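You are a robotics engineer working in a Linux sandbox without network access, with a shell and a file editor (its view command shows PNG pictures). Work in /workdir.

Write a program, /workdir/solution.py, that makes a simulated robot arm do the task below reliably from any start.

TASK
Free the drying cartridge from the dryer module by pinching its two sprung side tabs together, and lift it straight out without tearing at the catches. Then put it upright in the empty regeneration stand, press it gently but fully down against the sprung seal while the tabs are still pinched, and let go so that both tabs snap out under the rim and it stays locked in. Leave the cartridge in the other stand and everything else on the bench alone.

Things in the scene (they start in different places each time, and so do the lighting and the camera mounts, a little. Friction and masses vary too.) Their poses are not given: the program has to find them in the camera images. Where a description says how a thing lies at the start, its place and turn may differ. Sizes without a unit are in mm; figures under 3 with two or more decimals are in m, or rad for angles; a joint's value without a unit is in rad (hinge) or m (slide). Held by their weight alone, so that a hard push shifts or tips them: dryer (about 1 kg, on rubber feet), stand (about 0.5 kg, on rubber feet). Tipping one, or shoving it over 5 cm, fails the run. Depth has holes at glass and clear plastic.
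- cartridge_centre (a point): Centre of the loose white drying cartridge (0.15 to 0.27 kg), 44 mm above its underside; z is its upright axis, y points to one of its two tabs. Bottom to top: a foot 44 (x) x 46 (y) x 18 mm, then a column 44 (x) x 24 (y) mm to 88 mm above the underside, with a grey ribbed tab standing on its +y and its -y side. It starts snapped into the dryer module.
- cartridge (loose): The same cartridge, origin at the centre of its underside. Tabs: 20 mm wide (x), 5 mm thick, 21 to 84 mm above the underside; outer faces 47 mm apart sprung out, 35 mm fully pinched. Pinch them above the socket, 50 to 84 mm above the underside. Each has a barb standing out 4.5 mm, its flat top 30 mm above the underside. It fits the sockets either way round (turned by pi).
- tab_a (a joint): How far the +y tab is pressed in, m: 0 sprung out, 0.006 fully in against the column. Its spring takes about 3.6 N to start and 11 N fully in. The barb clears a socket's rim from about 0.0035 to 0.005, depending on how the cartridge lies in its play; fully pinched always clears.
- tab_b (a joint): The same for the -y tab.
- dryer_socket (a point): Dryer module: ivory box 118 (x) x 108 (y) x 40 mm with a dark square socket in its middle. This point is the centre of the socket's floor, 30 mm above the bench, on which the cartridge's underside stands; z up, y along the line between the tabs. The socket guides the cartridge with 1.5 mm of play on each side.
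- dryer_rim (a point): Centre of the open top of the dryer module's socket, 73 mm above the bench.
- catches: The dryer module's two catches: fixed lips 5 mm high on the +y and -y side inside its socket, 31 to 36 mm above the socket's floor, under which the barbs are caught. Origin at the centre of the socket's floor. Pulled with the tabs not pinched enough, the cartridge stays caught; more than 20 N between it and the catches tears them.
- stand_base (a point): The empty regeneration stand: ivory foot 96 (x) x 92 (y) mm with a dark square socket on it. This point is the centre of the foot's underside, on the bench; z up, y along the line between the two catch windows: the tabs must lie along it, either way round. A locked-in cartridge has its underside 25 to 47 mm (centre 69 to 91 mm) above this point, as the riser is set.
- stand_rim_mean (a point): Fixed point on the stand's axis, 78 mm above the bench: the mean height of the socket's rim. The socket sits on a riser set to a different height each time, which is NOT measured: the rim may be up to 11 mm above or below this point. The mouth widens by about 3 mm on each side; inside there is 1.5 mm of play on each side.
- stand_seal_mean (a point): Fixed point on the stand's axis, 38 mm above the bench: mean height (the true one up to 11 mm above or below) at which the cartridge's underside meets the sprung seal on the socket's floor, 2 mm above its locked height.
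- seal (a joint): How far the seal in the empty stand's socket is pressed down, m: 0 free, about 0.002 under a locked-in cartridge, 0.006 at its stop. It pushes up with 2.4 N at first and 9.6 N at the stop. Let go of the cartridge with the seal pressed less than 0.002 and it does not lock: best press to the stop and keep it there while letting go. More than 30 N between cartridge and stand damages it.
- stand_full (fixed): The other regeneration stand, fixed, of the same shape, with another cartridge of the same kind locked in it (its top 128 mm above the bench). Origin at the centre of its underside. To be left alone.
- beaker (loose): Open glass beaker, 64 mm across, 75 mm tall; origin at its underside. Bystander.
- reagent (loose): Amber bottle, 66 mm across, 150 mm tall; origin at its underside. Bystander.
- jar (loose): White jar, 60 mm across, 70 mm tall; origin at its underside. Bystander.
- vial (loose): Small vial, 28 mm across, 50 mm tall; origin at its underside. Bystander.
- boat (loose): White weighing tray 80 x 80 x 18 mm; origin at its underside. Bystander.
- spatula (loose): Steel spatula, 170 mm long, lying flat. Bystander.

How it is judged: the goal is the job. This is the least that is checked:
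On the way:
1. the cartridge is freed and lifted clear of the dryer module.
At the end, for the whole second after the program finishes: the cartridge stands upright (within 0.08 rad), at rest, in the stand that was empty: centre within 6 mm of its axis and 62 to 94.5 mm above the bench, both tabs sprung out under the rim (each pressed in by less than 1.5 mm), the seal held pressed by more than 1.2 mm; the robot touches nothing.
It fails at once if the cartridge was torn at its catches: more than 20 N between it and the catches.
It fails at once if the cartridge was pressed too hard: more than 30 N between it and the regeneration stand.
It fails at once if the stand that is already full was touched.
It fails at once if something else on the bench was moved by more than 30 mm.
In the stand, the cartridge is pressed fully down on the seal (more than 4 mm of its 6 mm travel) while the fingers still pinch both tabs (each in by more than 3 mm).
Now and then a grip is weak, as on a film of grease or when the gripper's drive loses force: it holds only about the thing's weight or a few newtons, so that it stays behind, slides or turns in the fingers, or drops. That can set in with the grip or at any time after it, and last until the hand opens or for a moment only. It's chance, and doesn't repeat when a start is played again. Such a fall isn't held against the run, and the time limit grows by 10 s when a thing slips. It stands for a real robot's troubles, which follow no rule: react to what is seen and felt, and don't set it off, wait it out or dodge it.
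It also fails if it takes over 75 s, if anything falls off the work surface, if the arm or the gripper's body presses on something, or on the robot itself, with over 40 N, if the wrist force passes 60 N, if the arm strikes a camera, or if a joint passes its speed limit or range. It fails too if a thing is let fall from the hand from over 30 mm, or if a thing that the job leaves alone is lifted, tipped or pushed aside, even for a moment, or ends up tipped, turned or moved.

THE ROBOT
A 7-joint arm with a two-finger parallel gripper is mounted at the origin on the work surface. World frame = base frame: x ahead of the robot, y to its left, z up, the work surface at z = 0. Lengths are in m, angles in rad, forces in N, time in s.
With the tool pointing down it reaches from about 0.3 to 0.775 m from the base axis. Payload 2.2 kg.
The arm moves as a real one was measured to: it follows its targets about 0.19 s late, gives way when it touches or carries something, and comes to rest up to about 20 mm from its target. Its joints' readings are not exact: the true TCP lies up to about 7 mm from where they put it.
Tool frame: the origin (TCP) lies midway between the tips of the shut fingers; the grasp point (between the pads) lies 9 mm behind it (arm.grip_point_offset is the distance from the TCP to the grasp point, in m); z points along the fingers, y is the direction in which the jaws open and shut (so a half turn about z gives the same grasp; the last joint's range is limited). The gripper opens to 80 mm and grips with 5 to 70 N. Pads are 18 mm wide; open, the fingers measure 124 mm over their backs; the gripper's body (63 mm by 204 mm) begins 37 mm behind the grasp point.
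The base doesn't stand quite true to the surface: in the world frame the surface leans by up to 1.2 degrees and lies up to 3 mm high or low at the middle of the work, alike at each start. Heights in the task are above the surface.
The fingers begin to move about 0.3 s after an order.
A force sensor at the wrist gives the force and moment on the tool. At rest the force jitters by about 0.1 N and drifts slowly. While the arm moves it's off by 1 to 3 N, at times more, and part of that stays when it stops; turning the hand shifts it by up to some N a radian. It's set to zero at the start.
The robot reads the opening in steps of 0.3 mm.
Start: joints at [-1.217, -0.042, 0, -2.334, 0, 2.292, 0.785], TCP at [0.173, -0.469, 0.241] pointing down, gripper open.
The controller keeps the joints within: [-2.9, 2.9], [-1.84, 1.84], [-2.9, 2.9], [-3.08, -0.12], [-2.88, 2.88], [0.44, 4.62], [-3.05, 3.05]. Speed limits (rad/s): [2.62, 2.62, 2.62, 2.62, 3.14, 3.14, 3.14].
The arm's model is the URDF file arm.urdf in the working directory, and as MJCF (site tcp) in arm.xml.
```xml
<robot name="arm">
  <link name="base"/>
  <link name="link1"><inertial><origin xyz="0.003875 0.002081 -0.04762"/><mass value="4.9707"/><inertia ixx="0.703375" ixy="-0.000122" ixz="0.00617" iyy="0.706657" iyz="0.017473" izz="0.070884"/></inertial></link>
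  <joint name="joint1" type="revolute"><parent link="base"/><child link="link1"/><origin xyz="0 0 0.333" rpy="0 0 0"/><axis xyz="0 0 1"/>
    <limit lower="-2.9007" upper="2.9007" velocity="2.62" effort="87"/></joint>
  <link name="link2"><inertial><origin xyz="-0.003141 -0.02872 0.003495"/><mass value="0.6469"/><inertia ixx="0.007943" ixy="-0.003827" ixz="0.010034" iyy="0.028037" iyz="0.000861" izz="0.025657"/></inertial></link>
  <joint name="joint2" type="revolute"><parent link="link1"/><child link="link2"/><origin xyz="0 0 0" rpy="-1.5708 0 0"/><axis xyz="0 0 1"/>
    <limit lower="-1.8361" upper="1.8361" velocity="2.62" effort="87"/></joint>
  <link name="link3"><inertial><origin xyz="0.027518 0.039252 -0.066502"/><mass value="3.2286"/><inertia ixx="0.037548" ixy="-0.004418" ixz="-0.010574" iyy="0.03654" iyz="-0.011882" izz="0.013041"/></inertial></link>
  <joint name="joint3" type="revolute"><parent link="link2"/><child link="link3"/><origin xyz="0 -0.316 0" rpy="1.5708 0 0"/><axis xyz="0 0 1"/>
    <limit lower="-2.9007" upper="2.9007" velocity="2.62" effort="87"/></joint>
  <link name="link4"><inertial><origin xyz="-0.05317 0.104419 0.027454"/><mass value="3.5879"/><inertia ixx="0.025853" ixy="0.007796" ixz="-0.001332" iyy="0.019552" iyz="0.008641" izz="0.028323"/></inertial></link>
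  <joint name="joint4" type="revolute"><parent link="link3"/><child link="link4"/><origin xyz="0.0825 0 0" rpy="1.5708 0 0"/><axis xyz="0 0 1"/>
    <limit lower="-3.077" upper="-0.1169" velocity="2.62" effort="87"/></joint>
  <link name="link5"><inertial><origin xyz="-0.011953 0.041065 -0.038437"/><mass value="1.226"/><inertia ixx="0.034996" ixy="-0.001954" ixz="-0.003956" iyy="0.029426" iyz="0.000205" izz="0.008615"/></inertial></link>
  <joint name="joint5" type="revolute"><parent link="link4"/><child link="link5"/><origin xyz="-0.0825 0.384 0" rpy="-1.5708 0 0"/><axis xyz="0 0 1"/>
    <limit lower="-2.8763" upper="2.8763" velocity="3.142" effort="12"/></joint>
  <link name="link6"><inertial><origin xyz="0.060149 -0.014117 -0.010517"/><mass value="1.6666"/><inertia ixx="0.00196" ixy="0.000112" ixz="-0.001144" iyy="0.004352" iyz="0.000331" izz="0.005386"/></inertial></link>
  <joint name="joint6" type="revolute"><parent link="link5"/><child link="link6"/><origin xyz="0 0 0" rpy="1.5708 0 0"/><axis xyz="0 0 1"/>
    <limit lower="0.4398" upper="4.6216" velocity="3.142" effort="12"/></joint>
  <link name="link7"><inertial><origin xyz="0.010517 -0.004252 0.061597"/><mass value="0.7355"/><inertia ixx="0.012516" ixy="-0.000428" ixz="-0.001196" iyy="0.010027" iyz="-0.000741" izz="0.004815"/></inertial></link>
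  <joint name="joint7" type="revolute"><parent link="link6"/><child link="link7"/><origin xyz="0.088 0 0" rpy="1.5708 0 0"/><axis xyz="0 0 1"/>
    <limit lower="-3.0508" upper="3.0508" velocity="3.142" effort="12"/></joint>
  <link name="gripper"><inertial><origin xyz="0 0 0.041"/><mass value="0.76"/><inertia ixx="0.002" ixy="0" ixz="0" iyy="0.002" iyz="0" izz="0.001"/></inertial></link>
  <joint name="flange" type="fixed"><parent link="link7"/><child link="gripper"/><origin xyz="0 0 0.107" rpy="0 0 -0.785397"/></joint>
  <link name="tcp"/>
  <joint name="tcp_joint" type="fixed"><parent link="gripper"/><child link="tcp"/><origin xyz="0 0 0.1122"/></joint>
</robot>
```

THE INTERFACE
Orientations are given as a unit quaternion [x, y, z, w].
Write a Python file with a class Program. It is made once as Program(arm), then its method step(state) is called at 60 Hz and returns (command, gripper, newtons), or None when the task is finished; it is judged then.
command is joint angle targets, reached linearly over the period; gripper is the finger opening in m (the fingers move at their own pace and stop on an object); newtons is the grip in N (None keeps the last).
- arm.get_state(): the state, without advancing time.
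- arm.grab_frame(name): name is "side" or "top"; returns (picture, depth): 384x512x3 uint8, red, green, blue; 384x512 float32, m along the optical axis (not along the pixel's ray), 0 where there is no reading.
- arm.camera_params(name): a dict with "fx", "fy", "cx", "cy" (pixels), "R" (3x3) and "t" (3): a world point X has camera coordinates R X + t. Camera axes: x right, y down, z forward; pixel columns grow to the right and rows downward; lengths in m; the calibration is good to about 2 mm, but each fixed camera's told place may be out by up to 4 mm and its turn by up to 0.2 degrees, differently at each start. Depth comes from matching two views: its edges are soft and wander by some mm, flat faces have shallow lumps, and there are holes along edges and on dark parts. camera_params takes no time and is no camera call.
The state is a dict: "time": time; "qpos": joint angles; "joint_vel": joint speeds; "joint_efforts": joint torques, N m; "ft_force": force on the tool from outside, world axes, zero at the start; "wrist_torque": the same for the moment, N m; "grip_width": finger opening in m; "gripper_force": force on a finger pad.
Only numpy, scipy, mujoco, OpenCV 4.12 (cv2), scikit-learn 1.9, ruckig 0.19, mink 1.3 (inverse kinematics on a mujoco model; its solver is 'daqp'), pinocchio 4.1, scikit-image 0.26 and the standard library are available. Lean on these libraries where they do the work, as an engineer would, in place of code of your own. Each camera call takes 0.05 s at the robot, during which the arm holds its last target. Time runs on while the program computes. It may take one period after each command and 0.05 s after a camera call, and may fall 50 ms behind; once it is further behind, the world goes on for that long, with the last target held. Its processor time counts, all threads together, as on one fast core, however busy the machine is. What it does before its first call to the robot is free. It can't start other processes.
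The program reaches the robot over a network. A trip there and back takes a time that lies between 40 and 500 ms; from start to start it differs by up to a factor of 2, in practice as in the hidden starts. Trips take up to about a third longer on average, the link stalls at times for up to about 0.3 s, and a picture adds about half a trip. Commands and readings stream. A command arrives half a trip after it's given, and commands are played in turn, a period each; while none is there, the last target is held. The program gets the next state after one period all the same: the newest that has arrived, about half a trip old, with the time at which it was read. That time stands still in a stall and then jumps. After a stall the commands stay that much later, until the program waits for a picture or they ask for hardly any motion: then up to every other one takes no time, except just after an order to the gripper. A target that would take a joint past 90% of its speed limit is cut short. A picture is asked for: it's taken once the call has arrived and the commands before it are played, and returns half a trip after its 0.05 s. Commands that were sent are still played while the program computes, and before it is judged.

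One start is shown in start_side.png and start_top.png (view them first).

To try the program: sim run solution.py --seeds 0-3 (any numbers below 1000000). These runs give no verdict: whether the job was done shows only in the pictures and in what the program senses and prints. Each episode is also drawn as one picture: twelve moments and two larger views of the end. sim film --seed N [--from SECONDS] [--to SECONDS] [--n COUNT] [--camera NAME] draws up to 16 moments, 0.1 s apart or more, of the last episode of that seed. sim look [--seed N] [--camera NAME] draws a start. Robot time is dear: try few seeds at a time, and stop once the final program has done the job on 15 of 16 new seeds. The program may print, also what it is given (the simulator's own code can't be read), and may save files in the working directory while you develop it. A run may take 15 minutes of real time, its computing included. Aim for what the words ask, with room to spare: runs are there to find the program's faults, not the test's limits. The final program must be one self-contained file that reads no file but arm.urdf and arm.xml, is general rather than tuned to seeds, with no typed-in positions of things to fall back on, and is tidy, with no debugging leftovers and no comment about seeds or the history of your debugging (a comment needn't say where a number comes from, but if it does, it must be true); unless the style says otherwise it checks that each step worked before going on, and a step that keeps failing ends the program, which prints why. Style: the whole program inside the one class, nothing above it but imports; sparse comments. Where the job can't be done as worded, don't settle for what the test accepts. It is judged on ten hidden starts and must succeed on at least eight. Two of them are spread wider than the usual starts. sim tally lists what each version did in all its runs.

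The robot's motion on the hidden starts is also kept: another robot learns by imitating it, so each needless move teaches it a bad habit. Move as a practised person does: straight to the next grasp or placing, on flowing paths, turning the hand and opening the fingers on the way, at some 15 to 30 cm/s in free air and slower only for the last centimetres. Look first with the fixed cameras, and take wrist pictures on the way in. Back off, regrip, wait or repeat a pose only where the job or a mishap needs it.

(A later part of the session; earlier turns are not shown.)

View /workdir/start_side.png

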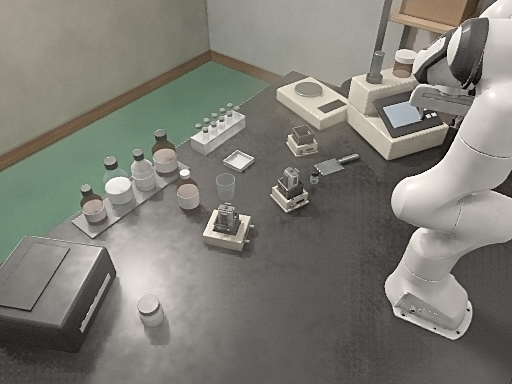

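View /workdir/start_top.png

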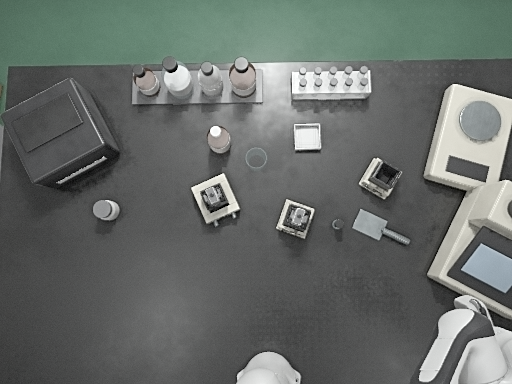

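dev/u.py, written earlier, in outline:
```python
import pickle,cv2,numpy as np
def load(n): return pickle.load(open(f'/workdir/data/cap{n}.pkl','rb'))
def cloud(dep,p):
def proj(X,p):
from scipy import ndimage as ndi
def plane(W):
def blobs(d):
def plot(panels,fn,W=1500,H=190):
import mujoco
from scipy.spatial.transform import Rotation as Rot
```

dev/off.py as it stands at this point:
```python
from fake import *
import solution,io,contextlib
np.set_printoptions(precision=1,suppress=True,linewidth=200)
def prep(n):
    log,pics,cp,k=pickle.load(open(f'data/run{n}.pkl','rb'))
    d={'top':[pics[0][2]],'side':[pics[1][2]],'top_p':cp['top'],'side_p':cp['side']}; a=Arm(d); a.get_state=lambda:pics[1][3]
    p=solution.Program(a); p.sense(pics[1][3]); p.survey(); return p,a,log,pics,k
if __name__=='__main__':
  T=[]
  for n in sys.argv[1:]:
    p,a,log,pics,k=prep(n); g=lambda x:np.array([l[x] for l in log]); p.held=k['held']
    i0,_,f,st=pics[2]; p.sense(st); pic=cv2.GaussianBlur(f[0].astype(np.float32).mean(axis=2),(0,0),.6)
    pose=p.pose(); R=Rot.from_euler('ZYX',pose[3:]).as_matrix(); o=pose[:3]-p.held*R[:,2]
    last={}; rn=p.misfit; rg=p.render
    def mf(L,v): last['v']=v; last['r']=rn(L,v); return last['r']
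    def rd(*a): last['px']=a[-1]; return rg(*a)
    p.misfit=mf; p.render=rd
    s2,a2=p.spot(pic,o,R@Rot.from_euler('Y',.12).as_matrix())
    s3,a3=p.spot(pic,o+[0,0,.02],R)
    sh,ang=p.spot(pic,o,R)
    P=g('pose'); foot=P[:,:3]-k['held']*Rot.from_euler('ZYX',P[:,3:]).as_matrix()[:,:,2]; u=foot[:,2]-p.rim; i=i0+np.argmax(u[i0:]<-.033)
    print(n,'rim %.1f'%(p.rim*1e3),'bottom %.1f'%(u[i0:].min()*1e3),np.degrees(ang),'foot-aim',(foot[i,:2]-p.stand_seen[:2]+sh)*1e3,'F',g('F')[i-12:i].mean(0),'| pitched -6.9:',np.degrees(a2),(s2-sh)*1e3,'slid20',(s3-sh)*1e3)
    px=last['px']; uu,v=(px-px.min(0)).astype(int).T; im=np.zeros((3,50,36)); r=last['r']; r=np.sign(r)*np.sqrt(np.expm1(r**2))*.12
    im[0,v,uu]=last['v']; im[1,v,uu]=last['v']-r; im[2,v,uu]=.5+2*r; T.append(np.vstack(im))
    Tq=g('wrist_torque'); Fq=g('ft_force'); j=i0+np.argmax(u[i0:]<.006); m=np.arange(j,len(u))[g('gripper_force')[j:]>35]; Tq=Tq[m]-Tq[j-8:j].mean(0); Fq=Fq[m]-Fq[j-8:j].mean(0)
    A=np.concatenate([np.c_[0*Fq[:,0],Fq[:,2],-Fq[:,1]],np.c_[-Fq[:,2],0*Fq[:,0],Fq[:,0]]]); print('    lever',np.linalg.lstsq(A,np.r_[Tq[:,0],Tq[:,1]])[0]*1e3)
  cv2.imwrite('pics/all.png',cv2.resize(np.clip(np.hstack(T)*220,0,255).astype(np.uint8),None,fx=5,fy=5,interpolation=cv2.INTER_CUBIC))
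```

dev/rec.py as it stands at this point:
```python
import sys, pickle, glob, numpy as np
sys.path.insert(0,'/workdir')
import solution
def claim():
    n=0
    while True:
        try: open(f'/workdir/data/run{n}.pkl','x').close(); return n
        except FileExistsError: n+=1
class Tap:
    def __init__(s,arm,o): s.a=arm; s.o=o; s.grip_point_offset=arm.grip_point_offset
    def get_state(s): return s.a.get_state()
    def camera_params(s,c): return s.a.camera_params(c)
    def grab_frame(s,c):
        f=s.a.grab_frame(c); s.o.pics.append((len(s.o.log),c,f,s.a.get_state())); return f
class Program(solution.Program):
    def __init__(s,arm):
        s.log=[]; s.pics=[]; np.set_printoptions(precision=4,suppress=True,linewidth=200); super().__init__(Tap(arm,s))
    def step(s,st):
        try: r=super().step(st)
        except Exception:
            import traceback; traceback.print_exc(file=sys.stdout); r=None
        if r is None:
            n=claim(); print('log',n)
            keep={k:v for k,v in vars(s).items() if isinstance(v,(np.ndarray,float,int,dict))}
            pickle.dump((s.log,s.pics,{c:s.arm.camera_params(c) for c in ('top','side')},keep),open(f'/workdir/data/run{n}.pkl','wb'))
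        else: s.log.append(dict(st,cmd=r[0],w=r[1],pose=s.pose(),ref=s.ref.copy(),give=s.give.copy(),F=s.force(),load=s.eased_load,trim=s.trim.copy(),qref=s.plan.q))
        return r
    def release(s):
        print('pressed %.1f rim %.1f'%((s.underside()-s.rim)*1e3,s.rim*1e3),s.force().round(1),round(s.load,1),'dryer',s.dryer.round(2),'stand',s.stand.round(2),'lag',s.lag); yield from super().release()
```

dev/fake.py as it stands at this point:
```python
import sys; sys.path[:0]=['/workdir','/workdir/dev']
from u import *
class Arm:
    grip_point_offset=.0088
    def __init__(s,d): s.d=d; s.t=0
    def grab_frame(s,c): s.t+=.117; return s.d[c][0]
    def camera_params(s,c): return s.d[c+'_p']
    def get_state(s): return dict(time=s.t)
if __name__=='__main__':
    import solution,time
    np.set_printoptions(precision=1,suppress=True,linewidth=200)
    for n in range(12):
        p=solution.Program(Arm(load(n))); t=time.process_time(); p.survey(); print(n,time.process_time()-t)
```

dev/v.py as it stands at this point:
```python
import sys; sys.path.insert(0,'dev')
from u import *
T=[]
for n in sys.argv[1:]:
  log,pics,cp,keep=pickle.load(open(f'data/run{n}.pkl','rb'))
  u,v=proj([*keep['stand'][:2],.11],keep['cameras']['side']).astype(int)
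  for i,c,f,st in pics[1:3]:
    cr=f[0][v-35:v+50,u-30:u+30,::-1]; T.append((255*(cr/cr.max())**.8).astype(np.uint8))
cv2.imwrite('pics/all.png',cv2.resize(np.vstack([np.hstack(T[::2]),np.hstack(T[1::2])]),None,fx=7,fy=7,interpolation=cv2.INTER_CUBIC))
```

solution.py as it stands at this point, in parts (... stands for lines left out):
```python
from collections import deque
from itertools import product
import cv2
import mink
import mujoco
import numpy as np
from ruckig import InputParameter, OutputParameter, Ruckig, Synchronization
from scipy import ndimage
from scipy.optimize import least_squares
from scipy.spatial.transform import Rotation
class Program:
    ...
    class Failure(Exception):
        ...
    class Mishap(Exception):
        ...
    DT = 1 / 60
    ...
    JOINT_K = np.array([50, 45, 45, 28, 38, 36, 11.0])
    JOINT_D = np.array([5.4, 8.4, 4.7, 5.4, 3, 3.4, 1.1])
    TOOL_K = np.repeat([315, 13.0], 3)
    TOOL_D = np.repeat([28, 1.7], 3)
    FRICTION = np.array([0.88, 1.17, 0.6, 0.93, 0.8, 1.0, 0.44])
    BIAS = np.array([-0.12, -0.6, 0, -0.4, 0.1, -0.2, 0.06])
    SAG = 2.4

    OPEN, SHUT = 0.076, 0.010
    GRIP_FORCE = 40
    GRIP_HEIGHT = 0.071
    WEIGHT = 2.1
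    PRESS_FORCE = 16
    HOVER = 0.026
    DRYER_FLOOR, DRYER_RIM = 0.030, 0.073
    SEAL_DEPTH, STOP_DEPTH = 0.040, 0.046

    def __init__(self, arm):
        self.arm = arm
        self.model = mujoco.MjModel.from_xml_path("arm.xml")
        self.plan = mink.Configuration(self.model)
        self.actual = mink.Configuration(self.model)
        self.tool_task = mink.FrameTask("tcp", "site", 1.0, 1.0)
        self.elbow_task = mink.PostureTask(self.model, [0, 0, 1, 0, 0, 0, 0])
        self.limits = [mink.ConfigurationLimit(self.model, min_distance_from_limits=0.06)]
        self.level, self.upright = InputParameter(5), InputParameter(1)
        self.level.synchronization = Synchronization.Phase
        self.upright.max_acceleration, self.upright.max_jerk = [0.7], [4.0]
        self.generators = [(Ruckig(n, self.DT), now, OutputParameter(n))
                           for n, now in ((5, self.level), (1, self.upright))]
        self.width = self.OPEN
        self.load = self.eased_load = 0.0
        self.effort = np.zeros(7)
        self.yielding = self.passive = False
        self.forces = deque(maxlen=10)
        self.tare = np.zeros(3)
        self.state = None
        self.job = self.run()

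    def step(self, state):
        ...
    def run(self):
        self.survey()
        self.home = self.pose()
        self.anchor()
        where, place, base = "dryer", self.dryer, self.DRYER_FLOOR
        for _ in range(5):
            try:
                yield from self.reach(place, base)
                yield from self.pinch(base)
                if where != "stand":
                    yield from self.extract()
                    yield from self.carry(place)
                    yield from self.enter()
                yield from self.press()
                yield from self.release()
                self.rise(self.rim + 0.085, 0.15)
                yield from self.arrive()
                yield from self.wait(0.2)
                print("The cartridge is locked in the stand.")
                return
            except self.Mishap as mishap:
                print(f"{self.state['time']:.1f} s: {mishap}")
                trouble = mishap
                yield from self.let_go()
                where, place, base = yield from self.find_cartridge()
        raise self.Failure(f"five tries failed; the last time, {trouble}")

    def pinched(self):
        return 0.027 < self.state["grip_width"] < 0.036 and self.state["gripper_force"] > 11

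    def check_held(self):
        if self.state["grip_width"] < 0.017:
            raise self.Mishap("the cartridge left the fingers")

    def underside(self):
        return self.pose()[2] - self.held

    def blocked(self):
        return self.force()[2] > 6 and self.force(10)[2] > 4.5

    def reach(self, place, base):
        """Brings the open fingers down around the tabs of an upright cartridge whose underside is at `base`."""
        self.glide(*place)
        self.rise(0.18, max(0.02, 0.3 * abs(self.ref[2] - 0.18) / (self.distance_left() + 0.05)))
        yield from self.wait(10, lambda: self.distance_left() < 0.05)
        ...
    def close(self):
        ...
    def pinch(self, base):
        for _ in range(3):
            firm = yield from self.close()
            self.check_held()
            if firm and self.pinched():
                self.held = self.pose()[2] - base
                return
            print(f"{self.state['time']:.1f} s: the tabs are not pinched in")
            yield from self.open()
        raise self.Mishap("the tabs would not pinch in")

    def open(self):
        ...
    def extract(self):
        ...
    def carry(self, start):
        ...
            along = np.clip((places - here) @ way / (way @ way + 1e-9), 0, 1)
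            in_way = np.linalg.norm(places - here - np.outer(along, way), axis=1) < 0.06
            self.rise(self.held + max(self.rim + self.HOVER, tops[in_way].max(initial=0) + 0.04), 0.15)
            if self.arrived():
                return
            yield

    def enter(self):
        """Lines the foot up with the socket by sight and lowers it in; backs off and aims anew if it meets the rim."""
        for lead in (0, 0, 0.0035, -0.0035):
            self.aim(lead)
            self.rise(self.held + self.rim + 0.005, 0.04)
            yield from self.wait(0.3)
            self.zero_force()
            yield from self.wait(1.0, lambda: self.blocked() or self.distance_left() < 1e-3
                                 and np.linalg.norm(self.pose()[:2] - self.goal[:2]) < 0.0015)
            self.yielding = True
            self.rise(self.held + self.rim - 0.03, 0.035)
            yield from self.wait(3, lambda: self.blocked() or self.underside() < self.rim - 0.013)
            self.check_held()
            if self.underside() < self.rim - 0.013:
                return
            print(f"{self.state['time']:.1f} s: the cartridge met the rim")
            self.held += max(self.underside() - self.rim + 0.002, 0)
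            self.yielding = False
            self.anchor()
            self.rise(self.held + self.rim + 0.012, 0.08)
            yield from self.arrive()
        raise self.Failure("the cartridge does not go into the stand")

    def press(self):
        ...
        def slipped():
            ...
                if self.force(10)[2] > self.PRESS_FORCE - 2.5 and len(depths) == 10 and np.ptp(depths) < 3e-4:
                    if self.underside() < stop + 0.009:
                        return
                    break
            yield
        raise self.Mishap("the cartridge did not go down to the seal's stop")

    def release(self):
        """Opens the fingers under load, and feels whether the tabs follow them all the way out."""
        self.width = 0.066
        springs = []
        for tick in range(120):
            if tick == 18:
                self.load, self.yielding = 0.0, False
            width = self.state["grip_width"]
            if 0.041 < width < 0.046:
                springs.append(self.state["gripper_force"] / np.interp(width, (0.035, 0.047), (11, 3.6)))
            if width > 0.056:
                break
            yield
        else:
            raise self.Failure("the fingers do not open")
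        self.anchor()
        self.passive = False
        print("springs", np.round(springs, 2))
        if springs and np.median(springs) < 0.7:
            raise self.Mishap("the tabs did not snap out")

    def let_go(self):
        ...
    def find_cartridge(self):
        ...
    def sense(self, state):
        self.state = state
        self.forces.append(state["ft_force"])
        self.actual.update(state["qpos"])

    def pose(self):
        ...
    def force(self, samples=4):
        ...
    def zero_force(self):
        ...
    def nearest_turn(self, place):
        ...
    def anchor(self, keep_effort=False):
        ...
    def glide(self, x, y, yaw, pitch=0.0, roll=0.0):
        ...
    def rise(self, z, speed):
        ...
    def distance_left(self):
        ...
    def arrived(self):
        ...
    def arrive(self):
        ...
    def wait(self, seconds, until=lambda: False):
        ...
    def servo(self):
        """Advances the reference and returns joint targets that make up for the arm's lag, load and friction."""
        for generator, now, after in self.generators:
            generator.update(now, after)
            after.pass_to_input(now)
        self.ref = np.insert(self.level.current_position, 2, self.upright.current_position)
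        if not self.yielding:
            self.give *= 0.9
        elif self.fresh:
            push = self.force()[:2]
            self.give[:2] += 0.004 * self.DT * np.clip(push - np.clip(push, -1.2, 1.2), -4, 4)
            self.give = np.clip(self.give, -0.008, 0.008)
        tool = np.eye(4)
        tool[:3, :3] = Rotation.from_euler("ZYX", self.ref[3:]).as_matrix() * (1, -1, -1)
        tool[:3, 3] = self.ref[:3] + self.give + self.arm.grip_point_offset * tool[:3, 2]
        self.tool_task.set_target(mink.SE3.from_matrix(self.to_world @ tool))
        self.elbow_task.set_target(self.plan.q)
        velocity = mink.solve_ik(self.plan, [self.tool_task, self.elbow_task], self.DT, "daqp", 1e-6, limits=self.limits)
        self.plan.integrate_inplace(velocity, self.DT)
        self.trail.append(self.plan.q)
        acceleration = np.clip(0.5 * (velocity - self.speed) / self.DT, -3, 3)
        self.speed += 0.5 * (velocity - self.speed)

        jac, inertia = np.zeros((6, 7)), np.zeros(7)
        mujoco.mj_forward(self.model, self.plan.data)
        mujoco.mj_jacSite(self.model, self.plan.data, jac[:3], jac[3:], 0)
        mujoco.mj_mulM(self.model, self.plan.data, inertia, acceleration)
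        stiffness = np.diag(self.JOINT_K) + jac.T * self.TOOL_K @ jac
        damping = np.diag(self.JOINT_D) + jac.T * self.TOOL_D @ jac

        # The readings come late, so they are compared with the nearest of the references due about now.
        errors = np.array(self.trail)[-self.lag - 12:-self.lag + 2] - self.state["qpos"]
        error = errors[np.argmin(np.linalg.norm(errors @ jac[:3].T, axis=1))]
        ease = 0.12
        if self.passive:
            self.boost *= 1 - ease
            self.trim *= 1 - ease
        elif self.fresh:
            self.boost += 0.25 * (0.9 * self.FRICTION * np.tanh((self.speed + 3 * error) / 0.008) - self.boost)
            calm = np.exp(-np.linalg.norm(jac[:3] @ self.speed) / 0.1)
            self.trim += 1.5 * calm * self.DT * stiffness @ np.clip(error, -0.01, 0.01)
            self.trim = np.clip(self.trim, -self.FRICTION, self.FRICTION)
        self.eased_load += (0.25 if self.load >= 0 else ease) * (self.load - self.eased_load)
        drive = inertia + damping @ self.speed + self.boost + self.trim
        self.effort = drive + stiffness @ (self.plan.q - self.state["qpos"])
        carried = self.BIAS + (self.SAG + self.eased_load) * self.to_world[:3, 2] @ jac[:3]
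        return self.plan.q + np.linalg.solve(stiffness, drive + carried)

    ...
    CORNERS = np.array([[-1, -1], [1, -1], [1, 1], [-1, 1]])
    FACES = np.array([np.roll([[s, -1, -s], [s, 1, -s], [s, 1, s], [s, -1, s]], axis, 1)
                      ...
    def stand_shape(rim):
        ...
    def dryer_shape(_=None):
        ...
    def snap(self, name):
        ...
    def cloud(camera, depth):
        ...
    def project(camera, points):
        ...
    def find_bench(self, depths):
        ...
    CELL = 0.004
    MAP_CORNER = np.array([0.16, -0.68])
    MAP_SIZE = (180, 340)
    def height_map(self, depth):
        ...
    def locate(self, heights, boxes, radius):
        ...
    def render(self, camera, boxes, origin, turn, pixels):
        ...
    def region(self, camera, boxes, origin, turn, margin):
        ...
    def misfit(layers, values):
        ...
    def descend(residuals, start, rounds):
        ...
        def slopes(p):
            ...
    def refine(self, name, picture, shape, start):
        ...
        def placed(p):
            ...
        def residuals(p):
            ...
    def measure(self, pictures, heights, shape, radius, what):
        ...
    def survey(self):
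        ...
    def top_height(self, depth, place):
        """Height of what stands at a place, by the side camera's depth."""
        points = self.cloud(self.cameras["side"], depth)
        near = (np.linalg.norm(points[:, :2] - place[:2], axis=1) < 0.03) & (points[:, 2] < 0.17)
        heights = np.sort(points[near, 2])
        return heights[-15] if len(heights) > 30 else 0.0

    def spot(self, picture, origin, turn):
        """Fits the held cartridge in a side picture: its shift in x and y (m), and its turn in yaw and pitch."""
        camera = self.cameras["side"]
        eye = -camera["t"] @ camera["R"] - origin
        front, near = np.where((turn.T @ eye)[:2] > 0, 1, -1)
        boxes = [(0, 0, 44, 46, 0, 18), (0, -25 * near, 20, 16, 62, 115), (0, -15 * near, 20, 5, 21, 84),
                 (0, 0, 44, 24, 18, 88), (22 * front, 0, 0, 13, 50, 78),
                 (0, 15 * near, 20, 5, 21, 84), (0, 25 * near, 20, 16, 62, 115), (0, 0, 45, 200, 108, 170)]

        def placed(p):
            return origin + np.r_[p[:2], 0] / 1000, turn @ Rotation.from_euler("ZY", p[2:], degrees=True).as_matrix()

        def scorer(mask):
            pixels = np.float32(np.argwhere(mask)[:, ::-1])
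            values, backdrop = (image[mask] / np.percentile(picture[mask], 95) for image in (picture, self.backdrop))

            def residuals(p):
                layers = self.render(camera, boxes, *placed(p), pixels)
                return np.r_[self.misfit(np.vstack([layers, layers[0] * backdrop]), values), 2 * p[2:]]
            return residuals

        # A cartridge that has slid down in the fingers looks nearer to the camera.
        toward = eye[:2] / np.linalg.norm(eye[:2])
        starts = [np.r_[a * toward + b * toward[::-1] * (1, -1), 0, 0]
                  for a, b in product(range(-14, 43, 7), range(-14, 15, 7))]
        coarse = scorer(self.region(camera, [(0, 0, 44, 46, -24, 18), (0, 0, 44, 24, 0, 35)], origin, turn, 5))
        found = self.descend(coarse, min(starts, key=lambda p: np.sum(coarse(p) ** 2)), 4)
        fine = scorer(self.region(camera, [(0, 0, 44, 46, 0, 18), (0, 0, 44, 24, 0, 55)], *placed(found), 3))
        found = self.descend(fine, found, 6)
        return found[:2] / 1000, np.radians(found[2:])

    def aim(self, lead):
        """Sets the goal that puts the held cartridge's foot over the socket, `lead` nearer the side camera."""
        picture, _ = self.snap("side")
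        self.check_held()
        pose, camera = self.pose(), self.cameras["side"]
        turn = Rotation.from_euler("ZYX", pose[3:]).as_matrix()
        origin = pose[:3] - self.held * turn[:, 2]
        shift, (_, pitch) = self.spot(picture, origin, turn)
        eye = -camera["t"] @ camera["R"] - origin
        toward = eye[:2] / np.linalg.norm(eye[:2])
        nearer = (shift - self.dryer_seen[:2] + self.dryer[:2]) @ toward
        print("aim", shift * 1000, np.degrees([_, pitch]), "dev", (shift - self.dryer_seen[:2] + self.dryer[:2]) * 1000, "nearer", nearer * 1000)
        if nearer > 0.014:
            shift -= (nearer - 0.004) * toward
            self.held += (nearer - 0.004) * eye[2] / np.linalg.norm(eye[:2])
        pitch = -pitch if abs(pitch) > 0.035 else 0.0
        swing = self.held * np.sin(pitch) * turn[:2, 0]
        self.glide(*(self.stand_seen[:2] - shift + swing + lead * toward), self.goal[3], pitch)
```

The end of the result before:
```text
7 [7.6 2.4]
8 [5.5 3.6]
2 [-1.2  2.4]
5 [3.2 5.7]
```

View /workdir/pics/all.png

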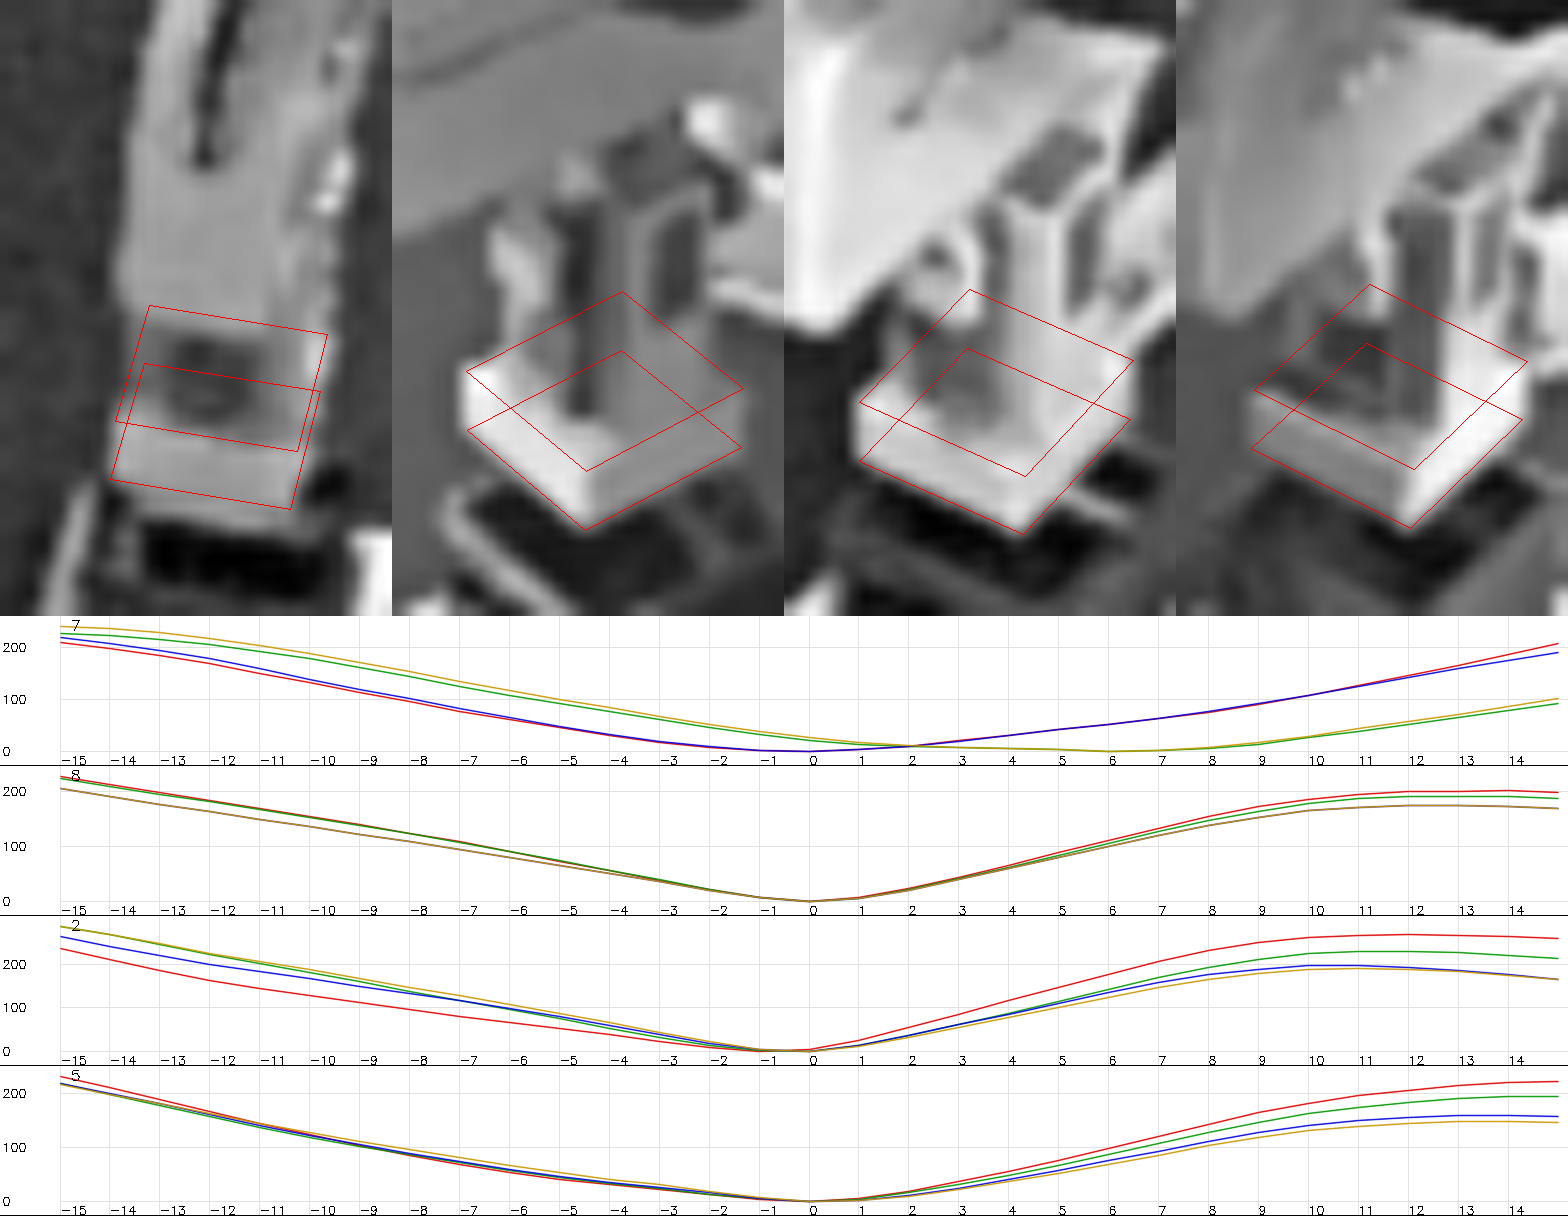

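```bash
cd /workdir; python - <<'E'
s=open('solution.py').read()
a=s.index("    def spot("); b=s.index("    def aim(")
s=s[:a]+'''    def spot(self, picture, origin, turn):
        """Fits the held cartridge in a side picture: its shift in x and y, and its pitch in the fingers."""
        camera = self.cameras["side"]
        eye = -camera["t"] @ camera["R"] - origin
        front, near = np.where((turn.T @ eye)[:2] > 0, 1, -1)
        boxes = [(0, 0, 44, 46, 0, 18), (0, -15 * near, 20, 5, 21, 84), (0, 0, 44, 24, 18, 88),
                 (22 * front, 0, 0, 13, 50, 78), (0, 15 * near, 20, 5, 21, 84)]
        hand = [(0, 0, 50, 204, 106, 170), (0, 27, 20, 18, 62, 110), (0, -27, 20, 18, 62, 110)]

        def placed(p):
            return origin + np.r_[p[:2], 0] / 1000, turn @ Rotation.from_euler("Y", p[2], degrees=True).as_matrix()

        def scorer(bottom, top, margin, guess, pitch_weight):
            mask = self.region(camera, [(0, 0, 44, 46, bottom, 18), (0, 0, 44, 24, 0, top)], *placed(guess), margin)
            scale = np.percentile(picture[mask], 95)
            for part in hand:
                mask &= ~self.region(camera, [part], *placed(guess), 1)
            pixels = np.float32(np.argwhere(mask)[:, ::-1])
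            values, backdrop = picture[mask] / scale, self.backdrop[mask] / scale

            def residuals(p):
                layers = self.render(camera, boxes, *placed(p), pixels)
                return np.r_[self.misfit(np.vstack([layers, layers[0] * backdrop]), values), pitch_weight * p[2]]
            return residuals

        # A cartridge that has slid down in the fingers looks nearer to the camera.
        toward = eye[:2] / np.linalg.norm(eye[:2])
        starts = [np.r_[a * toward + b * toward[::-1] * (1, -1), 0]
                  for a, b in product(range(-14, 43, 7), range(-14, 15, 7))]
        coarse = scorer(-24, 35, 5, np.zeros(3), 5)
        found = self.descend(coarse, min(starts, key=lambda p: np.sum(coarse(p) ** 2)), 4)
        found = self.descend(scorer(0, 80, 3, found, 0.3), found, 8)
        self.dbg = found[2]
        if abs(found[2]) < 4:
            found = self.descend(scorer(0, 50, 3, found, 10), found * (1, 1, 0), 6)
        return found[:2] / 1000, np.radians(found[2])

'''+s[b:]
open('solution.py','w').write(s)
o=open('dev/off.py').read()
o=o.replace("np.degrees(ang),","'%.1f'%p.dbg,").replace("np.degrees(a2)","'%.1f'%np.degrees(a2)").replace("; print('    lever'","; (0,'    lever'")
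open('dev/off.py','w').write(o)
E
export OMP_NUM_THREADS=1 OPENBLAS_NUM_THREADS=1; python dev/off.py 1 2 3 4 5 6 7 8
```

```text
1 rim 81.3 bottom -48.6 -0.8 foot-aim [1.1 0.7] F [ 1.  -1.5  0.7] | pitched -6.9: -7.6 [ 0.5 -0.1] slid20 [-14.9  23.8]
2 rim 75.5 bottom -47.3 0.3 foot-aim [-0.2  1.3] F [-0.2 -0.1 -0.2] | pitched -6.9: -0.0 [-1.6  0.2] slid20 [-11.8  17.6]
3 rim 77.9 bottom -44.8 -0.2 foot-aim [-0.5  2.3] F [ 0.2  0.1 -0.5] | pitched -6.9: -6.6 [-0.1  0. ] slid20 [-15.   22.3]
4 rim 81.8 bottom -46.6 -0.2 foot-aim [-0.8  1.9] F [0.2 0.2 0.1] | pitched -6.9: -6.4 [-0.3  0.1] slid20 [-13.   24.4]
5 rim 87.6 bottom -47.1 -0.3 foot-aim [-0.1  1.5] F [-0.4 -1.2  1.7] | pitched -6.9: -0.0 [-2.1  0.1] slid20 [-11.1  18.6]
6 rim 77.5 bottom -46.6 0.0 foot-aim [-0.6  1.9] F [-0.6 -0.3 -0.2] | pitched -6.9: -6.6 [-0.1  0. ] slid20 [-14.9  24. ]
7 rim 70.8 bottom -47.6 0.1 foot-aim [ 3.  -1.9] F [-0.   0.3  0.5] | pitched -6.9: -5.3 [ 0.1 -0.4] slid20 [-14.3  23.7]
8 rim 84.9 bottom -49.1 -1.9 foot-aim [-0.  -2.8] F [-0.   0.3 -0.6] | pitched -6.9: -8.1 [ 0.6 -0.3] slid20 [-13.2  17.9]
```

```bash
cd /workdir; python - <<'E'
s=open('solution.py').read()
a=s.index("    def enter("); b=s.index("    def release(")
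s=s[:a]+'''    def insert(self):
        """Lines the foot up with the socket by sight and lowers it in; backs off and aims anew if it meets the rim."""
        nudge = np.zeros(2)
        for _ in range(5):
            self.aim(nudge)
            self.rise(self.held + self.rim + 0.004, 0.04)
            yield from self.wait(0.3)
            self.zero_force()
            yield from self.wait(1.0, lambda: self.blocked() or self.distance_left() < 1e-3
                                 and np.linalg.norm(self.pose()[:2] - self.goal[:2]) < 0.0015)
            yield from self.lower()
            self.check_held()
            height = self.underside() - self.rim
            if height < -0.015:
                return
            self.note("the cartridge met the rim")
            if height > 0.004:
                self.held += height
            else:
                nudge -= 0.003 * self.contact_side()
            self.yielding = False
            self.anchor()
            self.rise(self.held + self.rim + 0.012, 0.08)
            yield from self.arrive()
        raise self.Failure("the cartridge does not go into the stand")

    def lower(self):
        """Goes down until the cartridge bears on something, pushing a little harder past the socket's inner edges."""
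        def stopped():
            height = self.underside() - self.rim
            firm = self.pinched() and -self.SEAL_DEPTH + 0.005 < height < -0.004
            return self.blocked(12 if firm else 6) or height < -self.STOP_DEPTH - 0.009

        self.yielding = True
        self.rise(self.held + self.rim - self.STOP_DEPTH - 0.025, 0.035)
        yield from self.wait(4, stopped)

    def press(self):
        stop = self.rim - self.STOP_DEPTH
        if self.underside() > stop + 0.014:
            raise self.Mishap("the cartridge stuck on its way into the stand")
        self.anchor(keep_effort=True)
        self.passive = True
        self.load = self.WEIGHT - self.PRESS_FORCE
        depths = deque(maxlen=10)
        for tick in range(180):
            if not self.pinched() or self.underside() < stop - 0.009:
                raise self.Mishap("the grip slipped in the stand")
            if self.fresh:
                if tick > 18:
                    self.load = max(self.load - 0.055 * (self.PRESS_FORCE - self.force()[2]), -22)
                depths.append(self.underside())
                if self.force(10)[2] > self.PRESS_FORCE - 2.5 and len(depths) == 10 and np.ptp(depths) < 3e-4:
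                    if self.underside() < stop + 0.009:
                        return
                    break
            yield
        raise self.Mishap("the cartridge did not go down to the seal's stop")

'''+s[b:]
s=s.replace('''                if where != "stand":
                    yield from self.extract()
                    yield from self.carry(place)
                    yield from self.enter()
''','''                if where == "stand":
                    yield from self.lower()
                else:
                    yield from self.extract()
                    yield from self.carry(place)
                    yield from self.insert()
''')
s=s.replace('''    def blocked(self):
        return self.force()[2] > 6 and self.force(10)[2] > 4.5
''','''    def blocked(self, limit=6):
        return self.force()[2] > limit and self.force(10)[2] > 0.75 * limit

    def contact_side(self):
        """Direction, from the cartridge's axis, in which its foot bears on something."""
        wrench = self.force(6)
        moment = wrench[3:] - np.cross((0, 0, -self.SENSOR_TO_FOOT), wrench[:3])
        return np.array([-moment[1], moment[0]]) / (np.linalg.norm(moment[:2]) + 1e-6)
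''')
s=s.replace('''    def pinched(self):''','''    def note(self, text):
        print(f"{self.state['time']:.1f} s: {text}")

    def pinched(self):''')
s=s.replace('''print(f"{self.state['time']:.1f} s: {mishap}")''','self.note(mishap)').replace('''print(f"{self.state['time']:.1f} s: the tabs are not pinched in")''','self.note("the tabs are not pinched in")')
s=s.replace("    HOVER = 0.026\n","    HOVER = 0.026\n    SENSOR_TO_FOOT = 0.2\n")
s=s.replace('self.forces.append(state["ft_force"])','self.forces.append(np.r_[state["ft_force"], state["wrist_torque"]])').replace("self.tare = np.zeros(3)","self.tare = np.zeros(6)")
s=s.replace("0.004 * self.DT * np.clip(push - np.clip(push, -1.2, 1.2), -4, 4)","0.006 * self.DT * np.clip(push - np.clip(push, -0.9, 0.9), -3, 3)")
s=s.replace('''    def aim(self, lead):
        """Sets the goal that puts the held cartridge's foot over the socket, `lead` nearer the side camera."""''','''    def aim(self, nudge):
        """Sets the goal that puts the held cartridge upright over the socket."""''')
s=s.replace("shift, (_, pitch) =","shift, pitch =").replace("np.degrees([_, pitch])","round(self.dbg,1)")
a=s.index("        if nearer > 0.014")
s=s[:a]+'''        if nearer > 0.012:
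            shift -= (nearer - 0.003) * toward
            self.held += (nearer - 0.003) * eye[2] / np.linalg.norm(eye[:2])
        tilt = -pitch if abs(pitch) > 0.06 else 0.0
        swing = self.held * np.sin(tilt) * turn[:2, 0]
        self.glide(*(self.stand_seen[:2] - shift + swing + nudge), self.nearest_turn(self.stand), tilt)
'''
open('solution.py','w').write(s)
r=open('dev/rec.py').read().replace("F=s.force(),","F=s.force()[:3],").replace("s.force().round(1)","s.force()[:3].round(1)"); open('dev/rec.py','w').write(r)
E
cat > dev/drop.py <<'E'
import sys; sys.path[:0]=['/workdir','/workdir/dev']
import rec, numpy as np
class Program(rec.Program):
    k=None
    def step(s,st):
        r=super().step(st)
        if r is None: return r
        if s.k is None and hasattr(s,'held') and np.linalg.norm(s.ref[:2]-s.dryer[:2])>0.004+(s.dryer[1]*1e4%1)*0.1: s.k=0
        if s.k is not None:
            s.k+=1
            if s.k<16: return r[0],0.06,r[2]
        return r
E
sim run dev/drop.py --seeds 8-11 | grep -v drawn; cat > dev/v.py <<'E'
import sys; sys.path.insert(0,'dev')
from u import *
T=[];S=[]
for n in sys.argv[1:]:
  log,pics,cp,keep=pickle.load(open(f'data/run{n}.pkl','rb'))
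  T.append([f for i,c,f,st in pics if c=='top'][-1][0][90:290,120:400,::-1]); S.append([f for i,c,f,st in pics if c=='side'][-1][0][90:290,120:400,::-1])
cv2.imwrite('pics/all.png',cv2.resize(np.vstack([np.hstack(T),np.hstack(S)]),None,fx=1.8,fy=1.8,interpolation=cv2.INTER_CUBIC))
E
python dev/v.py 9 10 11 12
```

View /workdir/pics/all.png

```text
seed 8: ran (15.5 s, 0.42 s of it while the program computed)
  peaks (forces smoothed over 0.04 s; joint_speed as a share of its limit): {'wrist_N': 9.99, 'joint_speed': 0.43}
  printed:
    8.8 s: the cartridge left the fingers
    stand -0.01738719545380671 0.03758351033932322
    dryer -0.018175253239624226 0.03
    Stopped: lost
    log 11
seed 9: ran (14.28 s, 0.38 s of it while the program computed)
  peaks (forces smoothed over 0.04 s; joint_speed as a share of its limit): {'wrist_N': 6.71, 'joint_speed': 0.33}
  printed:
    7.8 s: the cartridge left the fingers
    stand -0.017642981687269257 0.03860017421701076
    dryer -0.025881216790813205 0.03
    Stopped: lost
    log 9
seed 10: ran (18.12 s, 0.42 s of it while the program computed)
  peaks (forces smoothed over 0.04 s; joint_speed as a share of its limit): {'wrist_N': 19.98, 'joint_speed': 0.28}
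  printed:
    aim [-17.0745  32.3452] -5.9 dev [-14.4368  26.7517] nearer 30.33533381233964
    9.9 s: the cartridge left the fingers
    stand 0.05729397270492835 0.04087064454276254
    pressed -46.3 rim 83.9 [-5.9  1.5 16.9] -13.9 dryer [ 0.53  0.15 -0.42] stand [ 0.44  0.   -0.19] lag 10
    springs [0.96 0.96 0.99]
    The cartridge is locked in the stand.
    log 12
seed 11: ran (14.27 s, 0.38 s of it while the program computed)
  peaks (forces smoothed over 0.04 s; joint_speed as a share of its limit): {'wrist_N': 4.11, 'joint_speed': 0.33}
  printed:
    8.1 s: the cartridge left the fingers
    stand -0.017625398289170605 0.03014005427928887
    dryer -0.02160390892935426 0.03
    Stopped: lost
    log 10
4 run
```

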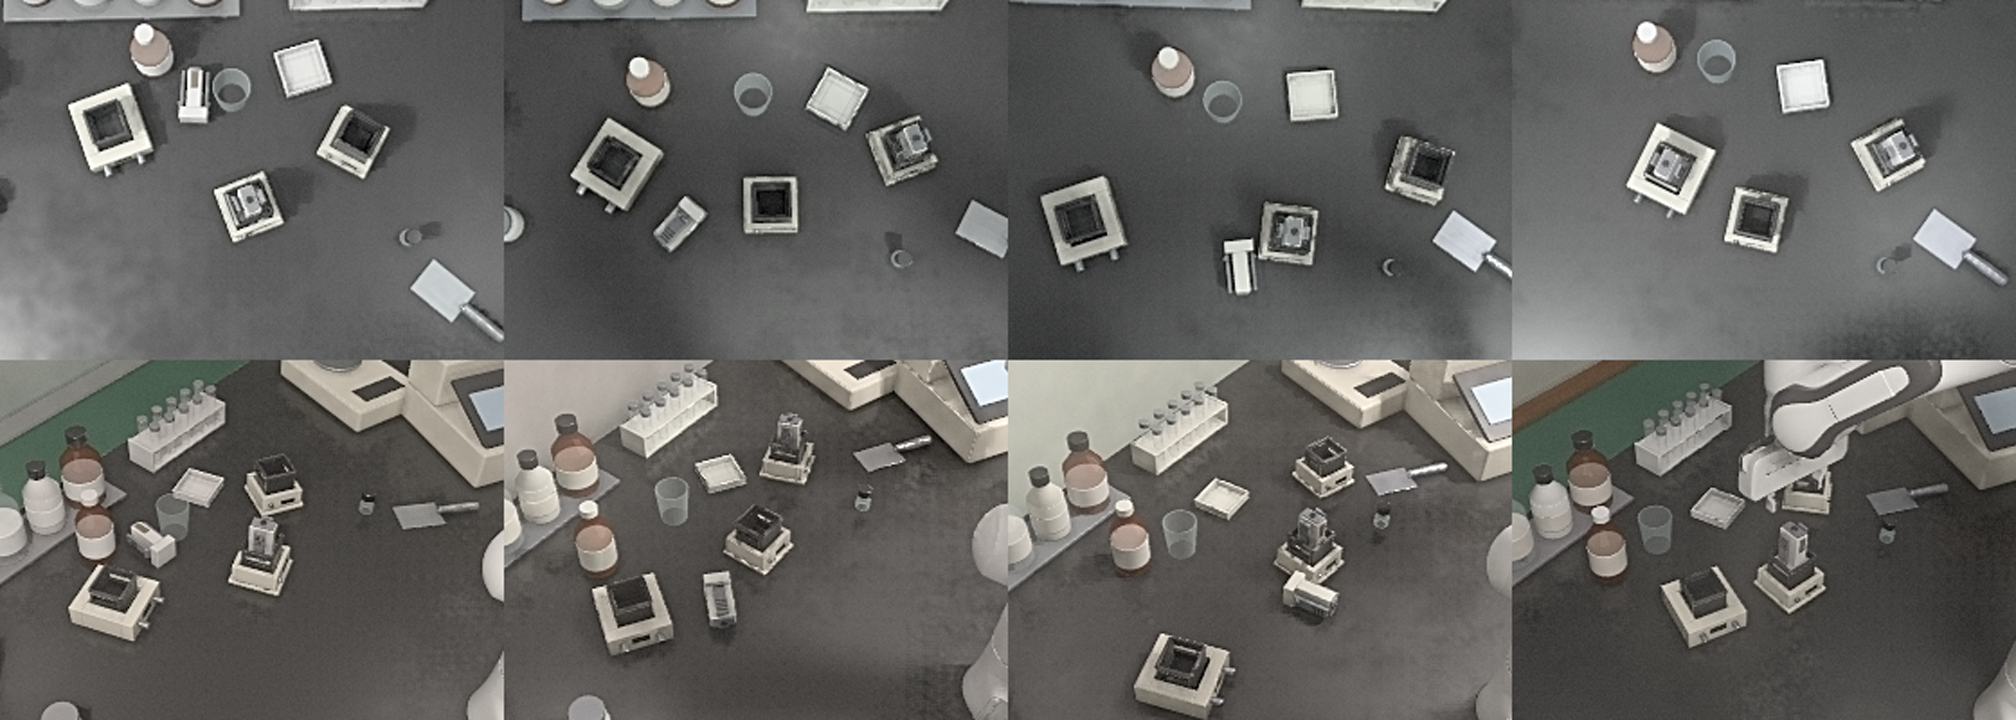

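```bash
cd /workdir; sim run dev/rec.py --seeds 20-31 | grep -v -e drawn -e printed -e springs
```

```text
seed 20: ran (15.07 s, 0.35 s of it while the program computed)
  peaks (forces smoothed over 0.04 s; joint_speed as a share of its limit): {'wrist_N': 14.8, 'joint_speed': 0.37}
    aim [6.9991 1.0554] -0.5 dev [4.4583 1.255 ] nearer -1.1135909295772723
    pressed -48.2 rim 68.3 [-1.7  1.5 14.7] -14.0 dryer [0.39 0.18 0.03] stand [ 0.53 -0.31 -0.27] lag 10
    The cartridge is locked in the stand.
    log 15
seed 21: ran (14.85 s, 0.4 s of it while the program computed)
  peaks (forces smoothed over 0.04 s; joint_speed as a share of its limit): {'wrist_N': 13.41, 'joint_speed': 0.31}
    aim [0.723  1.0342] -0.0 dev [5.213  4.1116] nearer 0.5085547587034456
    pressed -46.0 rim 70.7 [-0.1  0.3 13.7] -16.0 dryer [ 0.58  0.25 -0.48] stand [ 0.58 -0.19  0.21] lag 9
    The cartridge is locked in the stand.
    log 13
seed 22: ran (14.1 s, 0.35 s of it while the program computed)
  peaks (forces smoothed over 0.04 s; joint_speed as a share of its limit): {'wrist_N': 16.07, 'joint_speed': 0.26}
    aim [-2.8558  1.8231] 0.7 dev [-0.1438 -0.8082] nearer -0.6433940067521421
    pressed -47.3 rim 69.4 [ 1.3 -0.1 14.4] -21.7 dryer [0.52 0.05 0.19] stand [ 0.41 -0.12 -0.54] lag 9
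    The cartridge is locked in the stand.
    log 14
seed 23: ran (15.44 s, 0.63 s of it while the program computed)
  peaks (forces smoothed over 0.04 s; joint_speed as a share of its limit): {'wrist_N': 13.81, 'joint_speed': 0.3}
    aim [-4.8248 10.5987] -1.5 dev [0.4699 5.5982] nearer 4.207571939728592
    pressed -46.6 rim 82.1 [ 0.2  0.9 13.9] -16.9 dryer [ 0.51  0.3  -0.47] stand [ 0.56 -0.1   2.96] lag 10
    The cartridge is locked in the stand.
    log 16
seed 24: ran (22.45 s, 0.52 s of it while the program computed)
  peaks (forces smoothed over 0.04 s; joint_speed as a share of its limit): {'wrist_N': 58.24, 'joint_speed': 0.89}
    aim [-16.4059  -8.3357] -2.5 dev [-16.4686  -8.4128] nearer 1.5633722135077293
    16.0 s: the grip slipped in the stand
    stand -0.08941702538346616 0.03094123107209744
    dryer -0.02096798342908754 0.03
    Stopped: lost
    log 19
seed 25: ran (35.02 s, 0.86 s of it while the program computed)
  peaks (forces smoothed over 0.04 s; joint_speed as a share of its limit): {'wrist_N': 16.03, 'joint_speed': 0.26}
    aim [ 4.324  -4.9968] 0.9 dev [ 1.465  -3.6766] nearer -3.912390123927984
    10.7 s: the cartridge stuck on its way into the stand
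    stand 0.04349635553360913 0.03546774074092643
    pressed -45.9 rim 78.5 [ 0.   0.4 13.7] -15.0 dryer [ 0.56  0.08 -0.16] stand [ 0.59 -0.35  5.27] lag 9
    16.4 s: the tabs did not snap out
    stand 0.028193078041688344 0.03546774074092643
    pressed -46.5 rim 78.5 [ 0.7 -0.4 13.8] -17.1 dryer [ 0.56  0.08 -0.16] stand [ 0.59 -0.35  5.27] lag 9
    21.7 s: the tabs did not snap out
    stand 0.02811616933374593 0.03546774074092643
    pressed -46.5 rim 78.5 [-1.2  0.1 14.1] -15.8 dryer [ 0.56  0.08 -0.16] stand [ 0.59 -0.35  5.27] lag 9
    27.0 s: the tabs did not snap out
    stand 0.026728698434999268 0.03546774074092643
    pressed -45.2 rim 78.5 [-1.7  1.  14.3] -14.6 dryer [ 0.56  0.08 -0.16] stand [ 0.59 -0.35  5.27] lag 9
    32.1 s: the tabs did not snap out
    stand 0.02606390003361171 0.03546774074092643
    Stopped: five tries failed; the last time, the tabs did not snap out
    log 23
seed 26: ran (13.47 s, 0.32 s of it while the program computed)
  peaks (forces smoothed over 0.04 s; joint_speed as a share of its limit): {'wrist_N': 15.3, 'joint_speed': 0.29}
    aim [4.0224 3.9349] 1.4 dev [0.3321 2.5546] nearer 1.9113652202775193
    pressed -46.6 rim 85.8 [-0.2 -0.6 14.2] -18.9 dryer [0.45 0.11 0.25] stand [ 0.52 -0.09 -0.19] lag 10
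    The cartridge is locked in the stand.
    log 17
seed 27: ran (19.62 s, 0.61 s of it while the program computed)
  peaks (forces smoothed over 0.04 s; joint_speed as a share of its limit): {'wrist_N': 15.14, 'joint_speed': 0.32}
    aim [-4.3544  2.0497] 0.1 dev [1.5268 0.763 ] nearer -0.4064525938121432
    11.7 s: the grip slipped in the stand
    stand 0.02858637718710949 0.03868765332070562
    pressed -47.3 rim 81.7 [-3.4 -0.9 14.6] -13.9 dryer [ 0.6   0.29 -0.21] stand [ 0.51  0.07 -0.38] lag 9
    The cartridge is locked in the stand.
    log 18
seed 28: ran (14.47 s, 0.35 s of it while the program computed)
  peaks (forces smoothed over 0.04 s; joint_speed as a share of its limit): {'wrist_N': 14.26, 'joint_speed': 0.44}
    aim [3.1858 6.6096] -1.1 dev [3.041  6.4298] nearer 4.002775970751845
    pressed -47.9 rim 78.9 [ 0.4 -0.4 14.1] -19.0 dryer [ 0.54  0.19 -0.56] stand [ 0.44 -0.12  0.39] lag 11
    The cartridge is locked in the stand.
    log 20
seed 29: ran (14.52 s, 0.38 s of it while the program computed)
  peaks (forces smoothed over 0.04 s; joint_speed as a share of its limit): {'wrist_N': 19.12, 'joint_speed': 0.28}
    aim [0.817  2.2473] -0.8 dev [2.7253 3.0523] nearer 1.1538268208271296
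    pressed -47.3 rim 76.5 [-5.6  2.6 19.4] -13.4 dryer [ 0.55  0.22 -0.28] stand [ 0.47 -0.09  0.14] lag 12
    The cartridge is locked in the stand.
    log 21
seed 30: ran (14.22 s, 0.62 s of it while the program computed)
  peaks (forces smoothed over 0.04 s; joint_speed as a share of its limit): {'wrist_N': 13.73, 'joint_speed': 0.3}
    aim [9.4264 5.061 ] -0.0 dev [4.6988 4.9414] nearer 1.9575350120594233
    pressed -45.4 rim 83.7 [-1.   1.  13.9] -14.3 dryer [0.43 0.11 0.12] stand [ 0.61 -0.36  0.17] lag 9
    The cartridge is locked in the stand.
    log 22
seed 31: ran (33.18 s, 0.61 s of it while the program computed)
  peaks (forces smoothed over 0.04 s; joint_speed as a share of its limit): {'wrist_N': 22.13, 'joint_speed': 0.37}
    aim [-12.8114  12.6995] -0.3 dev [-8.3362 16.688 ] nearer 18.537221460167675
    9.6 s: the cartridge stuck on its way into the stand
    stand 0.042676553433705244 0.0306375764667651
    14.9 s: the cartridge did not go down to the seal's stop
    stand 0.03782148343341832 0.0306375764667651
    pressed -44.0 rim 73.6 [-0.7 -0.9 13.6] -15.7 dryer [ 0.65  0.04 -0.03] stand [ 0.45 -0.05  3.73] lag 9
    20.5 s: the tabs did not snap out
    stand 0.04033099525312642 0.0306375764667651
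    24.9 s: the cartridge did not go down to the seal's stop
    stand 0.038919426717070216 0.0306375764667651
    29.7 s: the cartridge did not go down to the seal's stop
    stand 0.04228100440307403 0.0306375764667651
    Stopped: five tries failed; the last time, the cartridge did not go down to the seal's stop
    log 24
12 run
```

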